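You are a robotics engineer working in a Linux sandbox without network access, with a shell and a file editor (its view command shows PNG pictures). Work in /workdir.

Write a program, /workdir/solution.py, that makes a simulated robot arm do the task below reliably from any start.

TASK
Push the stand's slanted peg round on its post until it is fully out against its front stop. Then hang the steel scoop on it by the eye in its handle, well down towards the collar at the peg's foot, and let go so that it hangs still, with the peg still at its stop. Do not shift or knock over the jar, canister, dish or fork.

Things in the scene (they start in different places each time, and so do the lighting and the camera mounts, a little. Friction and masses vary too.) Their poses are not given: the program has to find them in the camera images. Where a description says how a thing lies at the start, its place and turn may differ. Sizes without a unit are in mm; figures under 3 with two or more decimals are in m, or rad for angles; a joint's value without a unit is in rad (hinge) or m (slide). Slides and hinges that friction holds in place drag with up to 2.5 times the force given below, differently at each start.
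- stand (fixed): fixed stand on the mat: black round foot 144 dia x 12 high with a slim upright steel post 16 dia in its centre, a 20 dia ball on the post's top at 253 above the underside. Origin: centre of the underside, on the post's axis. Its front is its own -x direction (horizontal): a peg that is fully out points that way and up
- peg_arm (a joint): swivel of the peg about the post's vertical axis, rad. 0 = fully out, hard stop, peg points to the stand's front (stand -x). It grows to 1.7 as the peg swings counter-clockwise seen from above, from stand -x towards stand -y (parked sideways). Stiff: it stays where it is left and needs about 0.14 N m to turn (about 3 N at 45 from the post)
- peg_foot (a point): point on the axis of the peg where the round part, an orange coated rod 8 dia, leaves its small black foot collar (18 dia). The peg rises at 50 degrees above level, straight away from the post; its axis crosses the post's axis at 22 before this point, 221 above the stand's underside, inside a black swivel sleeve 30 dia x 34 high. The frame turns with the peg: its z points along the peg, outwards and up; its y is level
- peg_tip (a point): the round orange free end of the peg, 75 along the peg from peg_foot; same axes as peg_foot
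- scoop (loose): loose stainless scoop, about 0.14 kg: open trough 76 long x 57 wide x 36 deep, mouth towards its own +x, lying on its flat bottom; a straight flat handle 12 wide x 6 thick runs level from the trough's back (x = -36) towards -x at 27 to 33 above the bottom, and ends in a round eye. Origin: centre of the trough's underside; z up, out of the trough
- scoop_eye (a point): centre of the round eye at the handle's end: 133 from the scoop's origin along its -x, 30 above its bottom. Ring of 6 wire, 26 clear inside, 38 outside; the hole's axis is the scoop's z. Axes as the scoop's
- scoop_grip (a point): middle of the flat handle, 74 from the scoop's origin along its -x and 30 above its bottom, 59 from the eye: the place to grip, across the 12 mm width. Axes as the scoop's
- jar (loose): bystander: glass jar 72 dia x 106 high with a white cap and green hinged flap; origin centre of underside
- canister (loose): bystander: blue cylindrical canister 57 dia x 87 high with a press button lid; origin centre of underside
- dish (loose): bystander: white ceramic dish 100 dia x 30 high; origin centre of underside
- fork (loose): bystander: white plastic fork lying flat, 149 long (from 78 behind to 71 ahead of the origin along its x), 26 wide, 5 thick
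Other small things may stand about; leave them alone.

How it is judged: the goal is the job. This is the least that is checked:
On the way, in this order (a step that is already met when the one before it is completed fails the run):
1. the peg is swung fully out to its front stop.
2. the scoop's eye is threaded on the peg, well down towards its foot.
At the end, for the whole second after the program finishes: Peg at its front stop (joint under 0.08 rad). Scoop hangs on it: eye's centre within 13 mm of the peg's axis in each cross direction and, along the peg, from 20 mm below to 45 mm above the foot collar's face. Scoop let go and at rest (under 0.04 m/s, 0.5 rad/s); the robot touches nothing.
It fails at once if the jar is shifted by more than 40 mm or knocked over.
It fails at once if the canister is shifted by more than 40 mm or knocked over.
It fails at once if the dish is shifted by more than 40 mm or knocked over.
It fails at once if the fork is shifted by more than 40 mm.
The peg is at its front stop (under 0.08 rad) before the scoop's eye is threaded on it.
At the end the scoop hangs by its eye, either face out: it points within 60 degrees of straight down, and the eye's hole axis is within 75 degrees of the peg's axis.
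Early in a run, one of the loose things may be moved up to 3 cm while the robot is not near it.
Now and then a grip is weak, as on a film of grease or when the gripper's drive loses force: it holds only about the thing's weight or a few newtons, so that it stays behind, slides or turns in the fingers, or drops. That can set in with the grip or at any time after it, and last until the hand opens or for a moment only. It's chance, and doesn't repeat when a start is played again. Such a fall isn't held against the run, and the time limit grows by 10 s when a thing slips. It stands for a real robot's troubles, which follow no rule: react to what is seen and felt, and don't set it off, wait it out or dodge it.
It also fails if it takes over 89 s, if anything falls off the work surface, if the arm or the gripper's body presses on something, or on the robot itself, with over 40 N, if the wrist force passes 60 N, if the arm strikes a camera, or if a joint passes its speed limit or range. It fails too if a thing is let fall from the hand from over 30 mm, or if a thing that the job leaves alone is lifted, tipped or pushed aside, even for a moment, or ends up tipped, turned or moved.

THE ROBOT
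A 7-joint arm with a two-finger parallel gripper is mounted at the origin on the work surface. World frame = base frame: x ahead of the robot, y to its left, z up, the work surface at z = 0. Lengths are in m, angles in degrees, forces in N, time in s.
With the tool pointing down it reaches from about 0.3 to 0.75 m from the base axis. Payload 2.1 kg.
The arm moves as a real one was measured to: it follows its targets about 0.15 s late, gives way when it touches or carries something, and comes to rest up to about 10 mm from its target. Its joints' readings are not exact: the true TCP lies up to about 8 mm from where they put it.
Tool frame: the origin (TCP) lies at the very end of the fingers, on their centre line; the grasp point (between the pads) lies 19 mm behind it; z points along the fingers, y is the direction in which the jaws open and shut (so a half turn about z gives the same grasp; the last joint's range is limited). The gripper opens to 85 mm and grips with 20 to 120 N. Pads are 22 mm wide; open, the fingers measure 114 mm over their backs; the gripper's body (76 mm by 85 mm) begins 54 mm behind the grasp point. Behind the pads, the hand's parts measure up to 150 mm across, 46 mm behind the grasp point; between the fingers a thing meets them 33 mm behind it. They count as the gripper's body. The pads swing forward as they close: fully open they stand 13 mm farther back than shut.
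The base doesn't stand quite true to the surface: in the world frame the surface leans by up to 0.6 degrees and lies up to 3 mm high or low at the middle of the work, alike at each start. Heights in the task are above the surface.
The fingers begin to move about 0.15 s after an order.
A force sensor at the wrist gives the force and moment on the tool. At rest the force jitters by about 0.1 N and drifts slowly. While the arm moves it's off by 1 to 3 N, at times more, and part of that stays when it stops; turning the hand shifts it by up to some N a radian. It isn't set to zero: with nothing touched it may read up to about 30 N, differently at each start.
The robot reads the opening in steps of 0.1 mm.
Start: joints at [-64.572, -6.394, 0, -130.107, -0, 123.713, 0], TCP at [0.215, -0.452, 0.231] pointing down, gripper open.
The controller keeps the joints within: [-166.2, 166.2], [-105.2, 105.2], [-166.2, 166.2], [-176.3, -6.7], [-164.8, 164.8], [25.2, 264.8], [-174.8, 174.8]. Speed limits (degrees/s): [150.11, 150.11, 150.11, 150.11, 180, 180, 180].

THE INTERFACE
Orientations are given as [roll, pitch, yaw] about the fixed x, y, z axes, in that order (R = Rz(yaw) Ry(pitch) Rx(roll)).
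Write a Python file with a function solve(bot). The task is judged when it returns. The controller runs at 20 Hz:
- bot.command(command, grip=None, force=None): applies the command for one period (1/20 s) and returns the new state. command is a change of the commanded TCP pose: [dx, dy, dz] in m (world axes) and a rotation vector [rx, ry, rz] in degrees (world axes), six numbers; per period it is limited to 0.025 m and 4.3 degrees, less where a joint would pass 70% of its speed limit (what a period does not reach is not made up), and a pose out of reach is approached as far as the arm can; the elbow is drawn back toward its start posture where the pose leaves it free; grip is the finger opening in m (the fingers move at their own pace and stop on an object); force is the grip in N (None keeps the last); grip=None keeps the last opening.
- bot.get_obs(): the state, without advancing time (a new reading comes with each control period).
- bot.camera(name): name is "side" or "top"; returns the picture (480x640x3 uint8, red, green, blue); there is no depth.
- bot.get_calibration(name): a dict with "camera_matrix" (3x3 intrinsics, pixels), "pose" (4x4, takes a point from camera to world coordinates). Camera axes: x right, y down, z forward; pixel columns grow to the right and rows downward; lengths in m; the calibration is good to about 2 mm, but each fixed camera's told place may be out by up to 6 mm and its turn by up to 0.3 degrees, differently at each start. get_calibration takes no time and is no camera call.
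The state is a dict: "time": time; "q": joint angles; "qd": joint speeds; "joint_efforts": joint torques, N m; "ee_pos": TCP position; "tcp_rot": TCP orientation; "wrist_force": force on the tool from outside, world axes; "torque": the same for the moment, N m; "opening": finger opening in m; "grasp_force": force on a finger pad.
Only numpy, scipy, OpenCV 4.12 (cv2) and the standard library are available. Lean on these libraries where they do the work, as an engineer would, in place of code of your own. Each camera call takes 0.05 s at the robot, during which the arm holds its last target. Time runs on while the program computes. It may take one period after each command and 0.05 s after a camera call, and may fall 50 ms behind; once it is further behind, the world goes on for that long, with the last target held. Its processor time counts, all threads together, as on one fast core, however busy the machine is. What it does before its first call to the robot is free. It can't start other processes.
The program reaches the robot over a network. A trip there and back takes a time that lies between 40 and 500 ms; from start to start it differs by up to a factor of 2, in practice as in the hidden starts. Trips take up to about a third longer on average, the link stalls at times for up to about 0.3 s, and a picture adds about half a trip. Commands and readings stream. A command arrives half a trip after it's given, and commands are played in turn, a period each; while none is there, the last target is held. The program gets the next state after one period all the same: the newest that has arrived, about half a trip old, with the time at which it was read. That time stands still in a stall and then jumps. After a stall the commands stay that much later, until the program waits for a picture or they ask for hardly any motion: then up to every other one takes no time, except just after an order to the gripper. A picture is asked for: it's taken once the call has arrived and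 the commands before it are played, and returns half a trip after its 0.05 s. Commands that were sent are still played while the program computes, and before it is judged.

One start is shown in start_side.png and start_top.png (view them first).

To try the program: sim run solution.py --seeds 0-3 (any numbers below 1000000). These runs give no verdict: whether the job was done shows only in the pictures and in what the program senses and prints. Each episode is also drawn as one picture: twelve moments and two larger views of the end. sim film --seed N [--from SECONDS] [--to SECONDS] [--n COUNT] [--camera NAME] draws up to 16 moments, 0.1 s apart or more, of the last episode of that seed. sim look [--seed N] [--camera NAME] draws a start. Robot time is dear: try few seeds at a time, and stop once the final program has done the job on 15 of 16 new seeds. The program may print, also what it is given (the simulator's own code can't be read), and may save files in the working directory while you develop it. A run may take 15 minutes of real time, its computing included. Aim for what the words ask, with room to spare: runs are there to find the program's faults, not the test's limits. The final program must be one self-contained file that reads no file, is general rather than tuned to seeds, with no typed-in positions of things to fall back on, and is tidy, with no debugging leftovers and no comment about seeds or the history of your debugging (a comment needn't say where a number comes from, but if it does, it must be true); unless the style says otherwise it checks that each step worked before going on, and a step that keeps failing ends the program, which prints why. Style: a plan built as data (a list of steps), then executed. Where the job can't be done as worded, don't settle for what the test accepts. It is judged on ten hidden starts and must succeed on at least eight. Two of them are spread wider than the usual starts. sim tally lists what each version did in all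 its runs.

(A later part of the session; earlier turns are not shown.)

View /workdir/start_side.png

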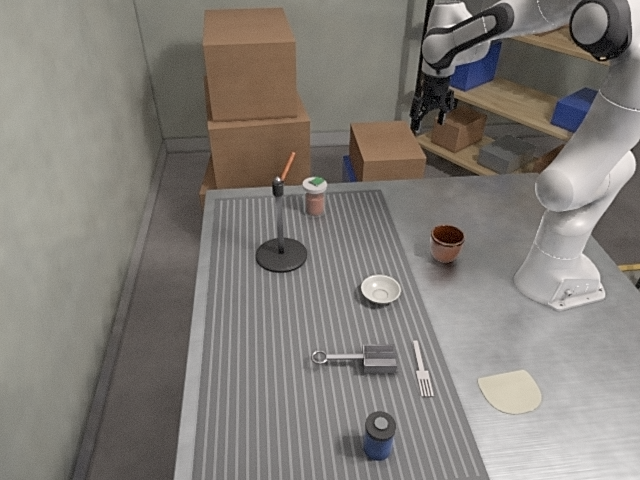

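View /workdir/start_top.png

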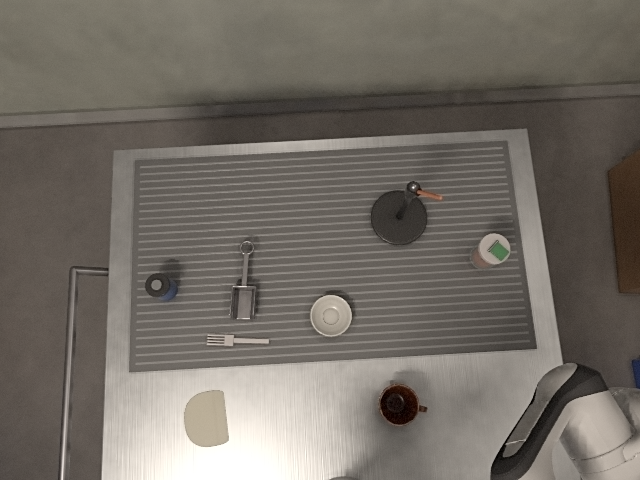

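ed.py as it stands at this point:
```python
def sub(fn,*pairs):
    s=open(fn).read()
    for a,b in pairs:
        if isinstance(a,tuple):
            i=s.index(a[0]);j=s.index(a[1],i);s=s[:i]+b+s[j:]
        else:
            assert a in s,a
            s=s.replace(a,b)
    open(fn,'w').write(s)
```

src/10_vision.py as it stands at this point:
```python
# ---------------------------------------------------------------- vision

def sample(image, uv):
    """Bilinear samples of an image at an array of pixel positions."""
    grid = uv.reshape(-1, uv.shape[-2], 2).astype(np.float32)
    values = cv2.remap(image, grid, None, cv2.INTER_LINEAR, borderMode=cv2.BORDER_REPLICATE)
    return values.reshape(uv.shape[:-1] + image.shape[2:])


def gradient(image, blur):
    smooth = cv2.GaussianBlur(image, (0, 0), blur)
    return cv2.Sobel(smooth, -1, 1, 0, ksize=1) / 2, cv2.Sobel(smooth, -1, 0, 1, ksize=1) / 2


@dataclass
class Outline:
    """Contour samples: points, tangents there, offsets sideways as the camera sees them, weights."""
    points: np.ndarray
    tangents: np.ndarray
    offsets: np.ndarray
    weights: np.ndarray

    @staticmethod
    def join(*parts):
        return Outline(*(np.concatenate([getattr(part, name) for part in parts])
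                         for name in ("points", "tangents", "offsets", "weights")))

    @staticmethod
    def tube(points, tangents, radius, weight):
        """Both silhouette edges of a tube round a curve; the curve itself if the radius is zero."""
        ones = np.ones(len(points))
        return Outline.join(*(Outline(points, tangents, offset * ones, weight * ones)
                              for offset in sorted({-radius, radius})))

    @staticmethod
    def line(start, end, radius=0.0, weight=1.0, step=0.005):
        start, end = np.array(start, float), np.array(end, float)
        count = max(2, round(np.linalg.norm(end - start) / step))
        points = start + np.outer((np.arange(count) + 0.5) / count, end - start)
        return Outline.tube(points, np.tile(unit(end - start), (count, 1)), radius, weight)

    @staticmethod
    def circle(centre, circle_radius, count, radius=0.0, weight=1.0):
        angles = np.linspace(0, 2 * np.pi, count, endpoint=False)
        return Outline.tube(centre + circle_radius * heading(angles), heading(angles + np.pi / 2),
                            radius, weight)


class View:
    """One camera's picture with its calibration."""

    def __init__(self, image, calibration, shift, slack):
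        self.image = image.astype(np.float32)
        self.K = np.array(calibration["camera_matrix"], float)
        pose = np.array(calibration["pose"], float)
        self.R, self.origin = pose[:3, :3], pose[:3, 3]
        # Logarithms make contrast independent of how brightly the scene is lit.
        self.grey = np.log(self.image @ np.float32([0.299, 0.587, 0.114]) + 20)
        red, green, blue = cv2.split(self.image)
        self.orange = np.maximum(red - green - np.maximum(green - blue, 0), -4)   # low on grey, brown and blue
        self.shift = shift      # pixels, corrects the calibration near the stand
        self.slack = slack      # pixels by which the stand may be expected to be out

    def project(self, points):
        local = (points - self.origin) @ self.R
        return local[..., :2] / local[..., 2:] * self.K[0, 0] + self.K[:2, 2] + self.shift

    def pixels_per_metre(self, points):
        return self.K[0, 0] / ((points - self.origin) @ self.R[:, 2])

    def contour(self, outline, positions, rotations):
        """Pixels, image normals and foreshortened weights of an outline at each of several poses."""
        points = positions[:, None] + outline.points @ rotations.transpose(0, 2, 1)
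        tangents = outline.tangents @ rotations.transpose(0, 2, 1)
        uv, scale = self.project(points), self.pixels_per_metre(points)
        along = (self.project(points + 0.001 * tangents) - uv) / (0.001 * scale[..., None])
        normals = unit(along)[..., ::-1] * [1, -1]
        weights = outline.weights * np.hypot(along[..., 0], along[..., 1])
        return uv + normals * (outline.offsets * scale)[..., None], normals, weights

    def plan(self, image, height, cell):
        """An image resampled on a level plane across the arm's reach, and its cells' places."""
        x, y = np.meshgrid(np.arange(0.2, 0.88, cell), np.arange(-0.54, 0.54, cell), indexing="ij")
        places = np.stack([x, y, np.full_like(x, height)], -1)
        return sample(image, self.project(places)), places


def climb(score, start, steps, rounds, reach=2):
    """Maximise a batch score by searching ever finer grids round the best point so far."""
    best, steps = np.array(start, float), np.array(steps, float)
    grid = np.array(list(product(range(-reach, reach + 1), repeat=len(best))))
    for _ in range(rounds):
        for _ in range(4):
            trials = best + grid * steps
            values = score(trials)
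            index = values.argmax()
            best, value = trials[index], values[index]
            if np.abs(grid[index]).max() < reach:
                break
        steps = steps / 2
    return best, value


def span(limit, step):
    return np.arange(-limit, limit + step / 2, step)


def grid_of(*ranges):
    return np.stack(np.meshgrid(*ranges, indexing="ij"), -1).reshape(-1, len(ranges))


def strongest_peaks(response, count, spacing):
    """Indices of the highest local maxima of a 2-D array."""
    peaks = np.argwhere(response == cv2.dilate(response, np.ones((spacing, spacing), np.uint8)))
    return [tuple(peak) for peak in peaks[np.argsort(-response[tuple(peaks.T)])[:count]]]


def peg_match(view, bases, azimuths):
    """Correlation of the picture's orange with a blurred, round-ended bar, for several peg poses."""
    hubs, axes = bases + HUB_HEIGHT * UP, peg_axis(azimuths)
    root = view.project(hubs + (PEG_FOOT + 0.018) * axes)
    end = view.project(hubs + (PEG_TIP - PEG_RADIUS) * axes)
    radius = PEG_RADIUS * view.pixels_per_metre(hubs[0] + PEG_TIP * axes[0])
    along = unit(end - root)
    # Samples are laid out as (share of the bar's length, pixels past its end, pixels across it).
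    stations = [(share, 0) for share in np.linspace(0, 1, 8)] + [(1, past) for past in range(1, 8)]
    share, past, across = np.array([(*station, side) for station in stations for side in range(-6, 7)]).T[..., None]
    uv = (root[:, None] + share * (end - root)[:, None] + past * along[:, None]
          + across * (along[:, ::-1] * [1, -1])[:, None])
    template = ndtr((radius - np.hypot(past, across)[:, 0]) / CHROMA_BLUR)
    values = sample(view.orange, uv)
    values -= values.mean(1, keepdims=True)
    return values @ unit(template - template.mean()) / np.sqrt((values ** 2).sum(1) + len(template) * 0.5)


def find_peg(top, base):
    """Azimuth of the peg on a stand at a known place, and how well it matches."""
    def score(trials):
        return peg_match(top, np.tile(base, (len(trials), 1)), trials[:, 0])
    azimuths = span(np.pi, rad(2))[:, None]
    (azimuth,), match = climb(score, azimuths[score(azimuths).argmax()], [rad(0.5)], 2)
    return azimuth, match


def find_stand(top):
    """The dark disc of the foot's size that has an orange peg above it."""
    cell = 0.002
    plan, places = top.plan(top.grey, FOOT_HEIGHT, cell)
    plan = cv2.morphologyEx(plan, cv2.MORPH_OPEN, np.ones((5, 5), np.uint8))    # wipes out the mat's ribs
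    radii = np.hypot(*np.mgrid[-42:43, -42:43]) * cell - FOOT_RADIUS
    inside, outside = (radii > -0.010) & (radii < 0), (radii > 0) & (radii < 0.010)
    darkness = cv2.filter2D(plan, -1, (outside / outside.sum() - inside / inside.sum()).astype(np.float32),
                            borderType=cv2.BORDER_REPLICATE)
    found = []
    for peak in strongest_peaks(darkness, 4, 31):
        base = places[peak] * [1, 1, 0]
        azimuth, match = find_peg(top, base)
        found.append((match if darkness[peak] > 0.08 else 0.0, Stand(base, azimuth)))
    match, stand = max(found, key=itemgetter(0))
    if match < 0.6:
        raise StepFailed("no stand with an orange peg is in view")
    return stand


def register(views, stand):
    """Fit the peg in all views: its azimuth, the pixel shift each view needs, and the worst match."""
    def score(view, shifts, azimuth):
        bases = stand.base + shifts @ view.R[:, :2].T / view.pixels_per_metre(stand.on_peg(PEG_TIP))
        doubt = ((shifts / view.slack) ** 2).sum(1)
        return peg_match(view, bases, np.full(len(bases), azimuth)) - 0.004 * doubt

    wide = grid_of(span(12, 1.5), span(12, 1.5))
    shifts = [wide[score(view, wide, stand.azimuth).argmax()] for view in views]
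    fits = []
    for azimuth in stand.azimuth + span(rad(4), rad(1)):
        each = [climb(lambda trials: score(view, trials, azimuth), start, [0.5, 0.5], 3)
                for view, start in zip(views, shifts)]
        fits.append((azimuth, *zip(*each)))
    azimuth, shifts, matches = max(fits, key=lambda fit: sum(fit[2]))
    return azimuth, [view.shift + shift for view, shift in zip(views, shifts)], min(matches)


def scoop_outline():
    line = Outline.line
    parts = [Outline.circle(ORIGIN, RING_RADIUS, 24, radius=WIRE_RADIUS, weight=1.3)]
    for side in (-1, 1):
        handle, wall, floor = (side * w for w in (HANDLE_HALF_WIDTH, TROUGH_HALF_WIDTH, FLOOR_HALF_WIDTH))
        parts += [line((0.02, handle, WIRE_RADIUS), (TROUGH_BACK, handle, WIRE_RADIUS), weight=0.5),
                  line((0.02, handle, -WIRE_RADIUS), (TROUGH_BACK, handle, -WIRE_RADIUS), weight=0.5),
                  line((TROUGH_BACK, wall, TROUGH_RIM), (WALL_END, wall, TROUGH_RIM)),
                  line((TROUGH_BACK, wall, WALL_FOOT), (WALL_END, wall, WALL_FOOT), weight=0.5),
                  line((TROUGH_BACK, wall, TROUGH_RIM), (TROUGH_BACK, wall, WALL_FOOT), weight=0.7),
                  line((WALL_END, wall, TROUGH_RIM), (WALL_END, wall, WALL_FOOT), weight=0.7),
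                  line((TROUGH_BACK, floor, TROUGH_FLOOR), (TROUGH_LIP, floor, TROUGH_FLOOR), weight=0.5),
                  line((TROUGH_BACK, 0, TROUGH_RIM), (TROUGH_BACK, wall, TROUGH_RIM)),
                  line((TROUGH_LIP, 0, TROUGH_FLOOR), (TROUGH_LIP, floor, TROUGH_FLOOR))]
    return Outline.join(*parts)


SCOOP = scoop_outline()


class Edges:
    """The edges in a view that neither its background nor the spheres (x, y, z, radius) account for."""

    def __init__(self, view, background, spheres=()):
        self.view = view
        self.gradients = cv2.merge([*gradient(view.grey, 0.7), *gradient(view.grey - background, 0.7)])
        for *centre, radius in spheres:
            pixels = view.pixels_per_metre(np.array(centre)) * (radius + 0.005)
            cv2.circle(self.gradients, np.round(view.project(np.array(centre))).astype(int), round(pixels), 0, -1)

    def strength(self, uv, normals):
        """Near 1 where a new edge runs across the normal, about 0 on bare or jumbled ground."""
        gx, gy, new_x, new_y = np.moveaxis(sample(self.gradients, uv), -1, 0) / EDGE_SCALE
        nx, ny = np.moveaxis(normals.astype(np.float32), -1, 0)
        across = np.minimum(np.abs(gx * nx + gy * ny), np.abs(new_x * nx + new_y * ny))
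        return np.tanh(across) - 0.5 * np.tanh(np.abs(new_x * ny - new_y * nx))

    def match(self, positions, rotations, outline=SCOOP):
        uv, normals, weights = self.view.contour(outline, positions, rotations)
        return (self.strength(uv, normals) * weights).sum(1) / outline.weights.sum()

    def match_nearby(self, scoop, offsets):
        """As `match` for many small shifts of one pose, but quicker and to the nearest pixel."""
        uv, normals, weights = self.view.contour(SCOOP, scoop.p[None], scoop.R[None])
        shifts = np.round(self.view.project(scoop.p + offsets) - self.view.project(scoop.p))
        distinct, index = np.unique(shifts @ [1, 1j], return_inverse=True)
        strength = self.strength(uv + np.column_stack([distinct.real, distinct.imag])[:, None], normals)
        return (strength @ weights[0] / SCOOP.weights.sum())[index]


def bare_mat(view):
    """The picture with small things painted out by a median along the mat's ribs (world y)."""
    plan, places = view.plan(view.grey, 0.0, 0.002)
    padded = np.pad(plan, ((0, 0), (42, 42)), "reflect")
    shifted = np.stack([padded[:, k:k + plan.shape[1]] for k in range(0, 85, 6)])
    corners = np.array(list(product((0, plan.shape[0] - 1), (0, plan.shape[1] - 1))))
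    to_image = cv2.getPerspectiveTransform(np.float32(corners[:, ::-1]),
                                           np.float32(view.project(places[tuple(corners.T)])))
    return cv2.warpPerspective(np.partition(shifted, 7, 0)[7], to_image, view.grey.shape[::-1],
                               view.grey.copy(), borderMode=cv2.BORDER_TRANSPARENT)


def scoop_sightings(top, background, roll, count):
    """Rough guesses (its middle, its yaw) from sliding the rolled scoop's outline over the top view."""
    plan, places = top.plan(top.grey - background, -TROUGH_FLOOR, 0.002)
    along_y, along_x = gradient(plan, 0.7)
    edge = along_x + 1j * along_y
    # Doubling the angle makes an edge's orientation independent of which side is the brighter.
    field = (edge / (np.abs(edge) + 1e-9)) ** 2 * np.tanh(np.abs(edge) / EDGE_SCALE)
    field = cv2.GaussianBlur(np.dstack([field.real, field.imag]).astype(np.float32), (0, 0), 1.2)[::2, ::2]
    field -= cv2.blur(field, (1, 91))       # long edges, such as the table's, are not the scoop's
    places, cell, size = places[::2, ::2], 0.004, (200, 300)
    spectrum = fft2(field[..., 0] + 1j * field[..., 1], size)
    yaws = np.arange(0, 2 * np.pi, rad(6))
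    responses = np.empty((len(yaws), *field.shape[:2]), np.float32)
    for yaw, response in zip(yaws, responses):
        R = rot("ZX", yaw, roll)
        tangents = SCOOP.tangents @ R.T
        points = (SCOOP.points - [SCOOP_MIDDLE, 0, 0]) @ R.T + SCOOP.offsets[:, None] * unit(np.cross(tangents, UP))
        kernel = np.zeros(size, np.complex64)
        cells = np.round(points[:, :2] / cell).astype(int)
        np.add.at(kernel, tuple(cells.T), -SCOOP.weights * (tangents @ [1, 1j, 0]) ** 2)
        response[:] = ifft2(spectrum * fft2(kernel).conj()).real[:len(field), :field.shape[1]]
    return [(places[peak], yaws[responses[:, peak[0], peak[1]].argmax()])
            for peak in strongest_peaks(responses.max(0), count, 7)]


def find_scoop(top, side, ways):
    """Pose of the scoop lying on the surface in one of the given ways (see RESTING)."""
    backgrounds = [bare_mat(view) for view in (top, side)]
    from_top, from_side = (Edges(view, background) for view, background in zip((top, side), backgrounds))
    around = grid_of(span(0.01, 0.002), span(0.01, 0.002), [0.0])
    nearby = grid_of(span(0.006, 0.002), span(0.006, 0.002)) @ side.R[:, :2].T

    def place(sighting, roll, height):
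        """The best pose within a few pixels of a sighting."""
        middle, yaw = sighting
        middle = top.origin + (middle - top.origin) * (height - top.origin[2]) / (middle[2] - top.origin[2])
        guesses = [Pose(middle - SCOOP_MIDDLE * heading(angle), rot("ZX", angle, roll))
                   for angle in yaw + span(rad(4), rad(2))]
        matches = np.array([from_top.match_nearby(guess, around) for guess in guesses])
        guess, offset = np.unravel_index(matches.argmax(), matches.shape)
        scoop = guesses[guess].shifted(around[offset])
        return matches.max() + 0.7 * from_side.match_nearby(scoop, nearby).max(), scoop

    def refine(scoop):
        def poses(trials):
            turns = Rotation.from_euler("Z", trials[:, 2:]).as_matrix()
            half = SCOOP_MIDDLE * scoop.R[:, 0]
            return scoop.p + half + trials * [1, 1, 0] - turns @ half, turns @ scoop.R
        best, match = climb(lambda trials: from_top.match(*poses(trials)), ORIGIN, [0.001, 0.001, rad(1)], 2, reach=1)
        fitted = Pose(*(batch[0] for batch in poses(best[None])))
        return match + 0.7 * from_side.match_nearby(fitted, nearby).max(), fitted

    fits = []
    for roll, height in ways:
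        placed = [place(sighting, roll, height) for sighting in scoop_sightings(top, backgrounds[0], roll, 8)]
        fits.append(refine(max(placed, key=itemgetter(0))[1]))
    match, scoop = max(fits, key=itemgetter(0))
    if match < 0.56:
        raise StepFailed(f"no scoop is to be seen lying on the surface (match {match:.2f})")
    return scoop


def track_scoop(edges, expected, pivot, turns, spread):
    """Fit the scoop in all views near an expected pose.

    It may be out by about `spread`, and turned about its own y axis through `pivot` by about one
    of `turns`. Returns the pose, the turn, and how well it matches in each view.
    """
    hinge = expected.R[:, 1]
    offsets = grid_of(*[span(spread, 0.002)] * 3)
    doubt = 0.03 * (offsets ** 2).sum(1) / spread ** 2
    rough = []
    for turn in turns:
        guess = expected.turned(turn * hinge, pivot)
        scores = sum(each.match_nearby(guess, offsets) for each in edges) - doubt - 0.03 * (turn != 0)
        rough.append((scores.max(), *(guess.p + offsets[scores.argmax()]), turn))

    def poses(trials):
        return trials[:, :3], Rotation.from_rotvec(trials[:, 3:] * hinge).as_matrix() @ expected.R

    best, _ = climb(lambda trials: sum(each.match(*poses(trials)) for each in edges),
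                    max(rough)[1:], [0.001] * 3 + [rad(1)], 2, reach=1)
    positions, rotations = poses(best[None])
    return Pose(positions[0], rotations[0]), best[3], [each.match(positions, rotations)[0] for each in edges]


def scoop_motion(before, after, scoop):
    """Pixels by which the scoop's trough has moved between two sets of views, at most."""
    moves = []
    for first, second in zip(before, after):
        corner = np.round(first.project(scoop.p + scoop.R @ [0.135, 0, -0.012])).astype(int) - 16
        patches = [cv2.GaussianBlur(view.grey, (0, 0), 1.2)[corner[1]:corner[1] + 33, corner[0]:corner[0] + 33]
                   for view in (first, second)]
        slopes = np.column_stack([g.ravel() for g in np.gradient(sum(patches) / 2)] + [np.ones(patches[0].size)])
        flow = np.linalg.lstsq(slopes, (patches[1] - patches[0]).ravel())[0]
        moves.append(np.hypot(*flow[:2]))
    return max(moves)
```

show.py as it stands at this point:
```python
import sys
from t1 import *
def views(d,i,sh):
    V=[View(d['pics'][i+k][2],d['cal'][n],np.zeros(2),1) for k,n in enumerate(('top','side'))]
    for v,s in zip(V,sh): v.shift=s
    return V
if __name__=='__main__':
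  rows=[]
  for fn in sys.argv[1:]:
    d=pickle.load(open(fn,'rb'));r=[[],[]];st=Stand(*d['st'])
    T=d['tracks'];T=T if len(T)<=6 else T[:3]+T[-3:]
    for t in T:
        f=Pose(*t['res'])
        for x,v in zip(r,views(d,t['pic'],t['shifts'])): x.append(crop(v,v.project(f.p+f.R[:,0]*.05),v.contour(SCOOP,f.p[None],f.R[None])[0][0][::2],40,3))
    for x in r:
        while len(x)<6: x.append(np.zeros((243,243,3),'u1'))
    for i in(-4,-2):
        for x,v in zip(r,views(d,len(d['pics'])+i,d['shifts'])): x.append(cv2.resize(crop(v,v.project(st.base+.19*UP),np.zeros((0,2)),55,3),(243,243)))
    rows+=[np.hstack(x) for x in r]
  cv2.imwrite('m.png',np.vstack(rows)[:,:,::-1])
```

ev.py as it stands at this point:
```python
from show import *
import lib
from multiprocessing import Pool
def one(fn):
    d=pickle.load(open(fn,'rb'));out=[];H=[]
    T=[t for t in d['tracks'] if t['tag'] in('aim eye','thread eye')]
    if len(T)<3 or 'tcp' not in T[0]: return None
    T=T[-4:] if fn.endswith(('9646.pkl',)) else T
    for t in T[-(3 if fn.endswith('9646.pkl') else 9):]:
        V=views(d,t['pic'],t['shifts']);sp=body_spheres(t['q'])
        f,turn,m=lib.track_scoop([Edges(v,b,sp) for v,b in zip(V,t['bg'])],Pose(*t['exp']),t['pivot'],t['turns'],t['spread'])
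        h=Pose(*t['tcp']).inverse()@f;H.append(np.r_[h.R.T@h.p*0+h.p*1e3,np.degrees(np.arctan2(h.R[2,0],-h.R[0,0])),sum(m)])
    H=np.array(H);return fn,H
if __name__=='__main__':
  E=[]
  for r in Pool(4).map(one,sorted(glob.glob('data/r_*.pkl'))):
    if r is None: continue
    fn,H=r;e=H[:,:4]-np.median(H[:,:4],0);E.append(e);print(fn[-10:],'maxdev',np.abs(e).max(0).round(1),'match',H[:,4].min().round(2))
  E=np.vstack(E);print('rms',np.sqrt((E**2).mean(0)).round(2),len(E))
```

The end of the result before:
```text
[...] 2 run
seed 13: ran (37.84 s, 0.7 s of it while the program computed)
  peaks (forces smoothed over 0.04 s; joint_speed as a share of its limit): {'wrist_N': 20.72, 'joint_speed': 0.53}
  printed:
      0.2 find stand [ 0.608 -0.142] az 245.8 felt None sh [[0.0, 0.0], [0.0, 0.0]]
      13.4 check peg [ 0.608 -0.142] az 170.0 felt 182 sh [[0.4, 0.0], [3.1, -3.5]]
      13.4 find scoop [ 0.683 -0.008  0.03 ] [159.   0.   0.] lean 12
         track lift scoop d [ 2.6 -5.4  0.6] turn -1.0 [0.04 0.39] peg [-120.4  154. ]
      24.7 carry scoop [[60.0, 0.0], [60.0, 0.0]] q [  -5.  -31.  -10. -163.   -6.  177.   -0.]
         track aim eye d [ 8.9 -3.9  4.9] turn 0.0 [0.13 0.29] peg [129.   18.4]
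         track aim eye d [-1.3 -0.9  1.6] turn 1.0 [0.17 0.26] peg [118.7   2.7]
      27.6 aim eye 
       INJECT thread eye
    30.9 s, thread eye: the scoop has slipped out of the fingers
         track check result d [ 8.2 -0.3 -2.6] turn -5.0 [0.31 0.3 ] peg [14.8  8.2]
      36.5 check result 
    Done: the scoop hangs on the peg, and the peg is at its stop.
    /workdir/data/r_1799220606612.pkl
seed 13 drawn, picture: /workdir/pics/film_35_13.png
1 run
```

```bash
cd /workdir; cat > t10.py <<'E'
from show import *
d=pickle.load(open(sys.argv[1],'rb'));st=Stand(*d['st']);r=[[],[]]
o=Outline.join(Outline.line((0,0,.204),(0,0,.238),radius=.015),Outline.line(st.on_peg(PEG_FOOT)-st.base,st.on_peg(PEG_TIP)-st.base,radius=.004))
for x,v in zip(r,views(d,2,d['shifts'])):
    x.append(crop(v,v.project(st.base+.26*UP),v.contour(o,st.base[None],np.eye(3)[None])[0],32,6))
    v.image=np.dstack([np.clip(v.orange*3+60,0,255)]*3);x.append(crop(v,v.project(st.base+.26*UP),v.contour(o,st.base[None],np.eye(3)[None])[0][:,::3],32,6))
for k in map(int,sys.argv[2:]):
    t=d['tracks'][k];f=Pose(*t['res'])
    for x,v,b in zip(r,views(d,t['pic'],t['shifts']),t['bg']):
        E=Edges(v,b,body_spheres(t['q']));v.image[(E.gradients==0).all(2),2]+=40
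        x.append(crop(v,v.project(f.p+f.R[:,0]*.03),v.contour(SCOOP,f.p[None],f.R[None])[0][0][::2],32,6))
cv2.imwrite('m.png',np.vstack([np.hstack(x) for x in r])[:,:,::-1])
E
python t10.py data/r_1799220475322.pkl 2 3 4
```

View /workdir/m.png

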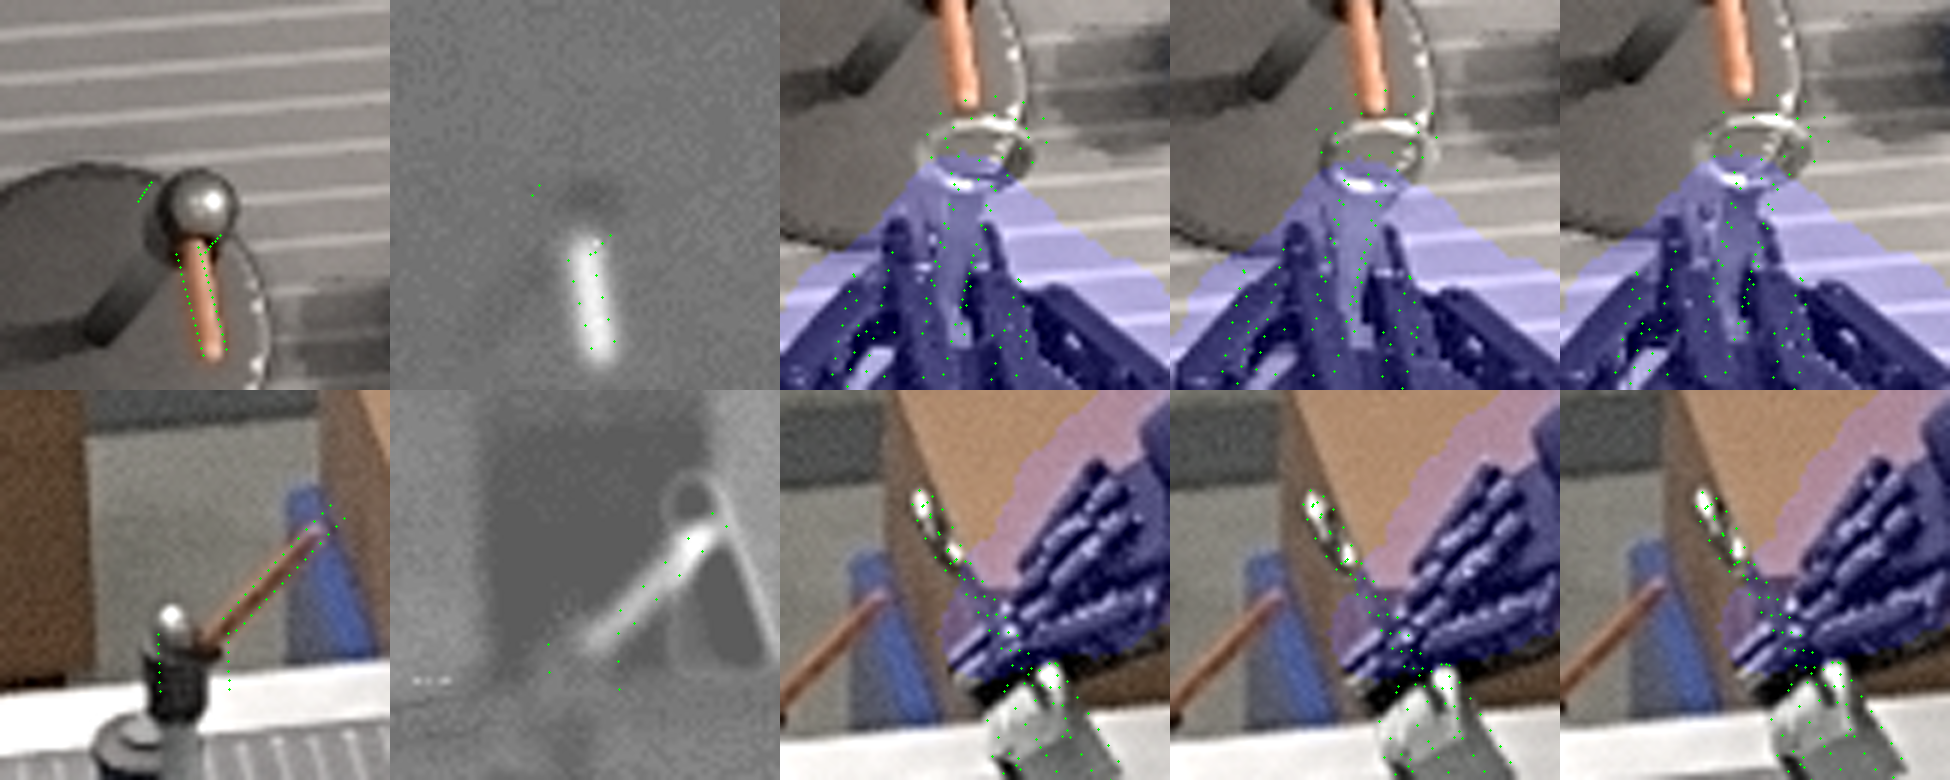

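```bash
cd /workdir; python - <<'E'
from ed import sub
sub('src/10_vision.py',
(("def register","def scoop_outline"),'''def register(parked_views, parked, views, stand):
    """Fit the peg as it was parked and as it is now in both cameras; its two lines cross at the post.

    Returns the stand as the top camera places it, the pixel shift that makes the side camera agree,
    and the worse of the two cameras' matches.
    """
    hub = stand.on_peg(0)
    moments = [(parked_views, parked), (views, stand)]
    azimuths, places = [parked.azimuth, stand.azimuth], [stand.base, stand.base]
    # The top camera's stand moves on the surface, the side camera's across its line of sight.
    planes = [np.eye(3)[:2], views[1].R[:, :2].T]
    for reaches, step, turn in (((0.012, 0.027), 0.003, rad(2.4)), ((0.003, 0.003), 0.0006, rad(0.7))):
        turns = span(4 * turn, turn)
        trials, scores = [], []
        for camera, (place, plane, reach) in enumerate(zip(places, planes, reaches)):
            bases = place + grid_of(span(reach, step), span(reach, step)) @ plane
            then, now = (np.array([peg_match(pictures[camera], bases, np.full(len(bases), azimuth + each))
                                   for each in turns]) for (pictures, _), azimuth in zip(moments, azimuths))
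            trials.append(bases)
            scores.append(then[:, None] + now)      # by parked azimuth, present azimuth and place
        total = sum(score.max(-1) for score in scores)
        best = np.unravel_index(total.argmax(), total.shape)
        azimuths = azimuths + turns[list(best)]
        places = [bases[score[best].argmax()] for bases, score in zip(trials, scores)]
    side, height = views[1], hub - stand.base
    shift = side.shift + side.project(places[1] + height) - side.project(places[0] + height)
    return Stand(places[0], azimuths[1]), shift, min(score[best].max() for score in scores) / 2


'''.replace("    hub = stand.on_peg(0)\n    moments = [(parked_views, parked), (views, stand)]\n","").replace("for (pictures, _), azimuth in zip(moments, azimuths))","\n                         for pictures, azimuth in zip((parked_views, views), azimuths))").replace("]) \n","])\n").replace("hub - stand.base","HUB_HEIGHT * UP").replace("parked_views, parked, views","parked_views, parked_azimuth, views").replace("parked.azimuth","parked_azimuth")),
("calibration, shift, slack):","calibration, shift):"),("        self.slack = slack      # pixels by which the stand may be expected to be out\n",""))
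sub('show.py',("np.zeros(2),1)","np.zeros(2))"))
E
cat > t11.py <<'E'
from show import *
cr=[];seen=set()
for fn in sorted(glob.glob('data/r_*.pkl')):
    d=pickle.load(open(fn,'rb'));i=[i for i,p in enumerate(d['pics']) if p[0]=='check peg'][0]
    A,B=views(d,0,np.zeros((2,2))),views(d,i,np.zeros((2,2)));s0=find_stand(A[0]);k=tuple(s0.base.round(2))
    if k in seen: continue
    seen.add(k);t=time.process_time();s1=Stand(s0.base,find_peg(B[0],s0.base)[0]);st,sh,m=register(A,s0.azimuth,B,s1)
    print(fn[-10:],s0.base.round(3),((st.base-s0.base)*1e3).round(1),np.degrees([s1.azimuth,d['st'][1],st.azimuth]).round(1)%360,sh.round(1),np.round(d['shifts'],1).tolist(),m.round(2),round(time.process_time()-t,2))
    B[1].shift=sh
    o=Outline.join(Outline.line((0,0,.204),(0,0,.238),radius=.015),Outline.circle(.238*UP,.015,16),Outline.line(st.on_peg(PEG_FOOT)-st.base,st.on_peg(PEG_TIP)-st.base,radius=.004))
    cr.append(np.hstack([crop(v,v.project(st.on_peg(.04)),v.contour(o,st.base[None],np.eye(3)[None])[0],30,4) for v in B]))
cr+=[cr[0]*0]*(16-len(cr))
cv2.imwrite('m.png',np.vstack([np.hstack(cr[i*4:i*4+4]) for i in range(4)])[:,:,::-1])
E
python t11.py
```

View /workdir/m.png

```text
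908807.pkl [ 0.638 -0.122  0.   ] [ 0.6 -0.6  0. ] [200.  199.  199.3] [-1.7 -3.1] [[0.4, -0.2], [-2.1, -3.5]] 0.93 0.38
913228.pkl [0.664 0.178 0.   ] [2.4 4.2 0. ] [158.3 162.3 164.5] [ 1.  -0.7] [[-1.4, -0.8], [0.2, 0.1]] 0.96 0.42
930332.pkl [0.604 0.098 0.   ] [0.6 1.8 0. ] [159.  161.  161.4] [ 3.7 -1.8] [[-0.9, -0.1], [3.8, -1.5]] 0.95 0.39
200801.pkl [ 0.514 -0.022  0.   ] [-0.6  1.8  0. ] [190.3 191.2 192.4] [1.4 1.1] [[-0.4, 0.2], [1.9, 1.1]] 0.93 0.38
242471.pkl [0.644 0.148 0.   ] [ 3.6 -1.2  0. ] [161. 163. 162.] [-1.7 -0.4] [[0.4, -1.6], [-3.8, -0.4]] 0.94 0.42
259097.pkl [ 0.634 -0.206  0.   ] [1.2 0.6 0. ] [171.5 171.5 172.2] [-1.  -0.9] [[-0.1, -0.5], [-1.1, -1.1]] 0.96 0.41
481860.pkl [0.576 0.154 0.   ] [-2.4  1.8  0. ] [173.8 173.8 175.2] [ 0.2 -1.7] [[-0.2, 0.6], [1.5, -1.8]] 0.96 0.48
537900.pkl [ 0.5   -0.092  0.   ] [ 1.8 -0.6  0. ] [170.  169.  169.3] [-1.  -1.2] [[0.6, -0.6], [-1.9, -1.4]] 0.95 0.37
683863.pkl [0.55 0.11 0.  ] [-1.2  1.8  0. ] [165.  165.  166.7] [ 1.8 -0.2] [[-0.4, 0.8], [2.9, -0.2]] 0.97 0.45
729646.pkl [0.482 0.146 0.   ] [-1.2 -2.4  0. ] [194.  192.  191.6] [ 0.9 -3.5] [[0.8, 0.6], [1.0, -4.2]] 0.88 0.42
401067.pkl [0.654 0.138 0.   ] [ 2.4 -0.6  0. ] [159.5 161.5 160.5] [-5.  -3.8] [[0.0, -1.1], [-6.4, -4.0]] 0.96 0.36
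475322.pkl [ 0.556 -0.202  0.   ] [ 3.  -8.4  0. ] [177.3 173.3 167. ] [-1.9 -1.8] [[1.5, -1.8], [0.0, -6.0]] 0.79 0.37
606612.pkl [ 0.608 -0.142  0.   ] [0. 0. 0.] [171. 170. 171.] [ 2.9 -3.2] [[0.4, 0.0], [3.1, -3.5]] 0.95 0.4
```

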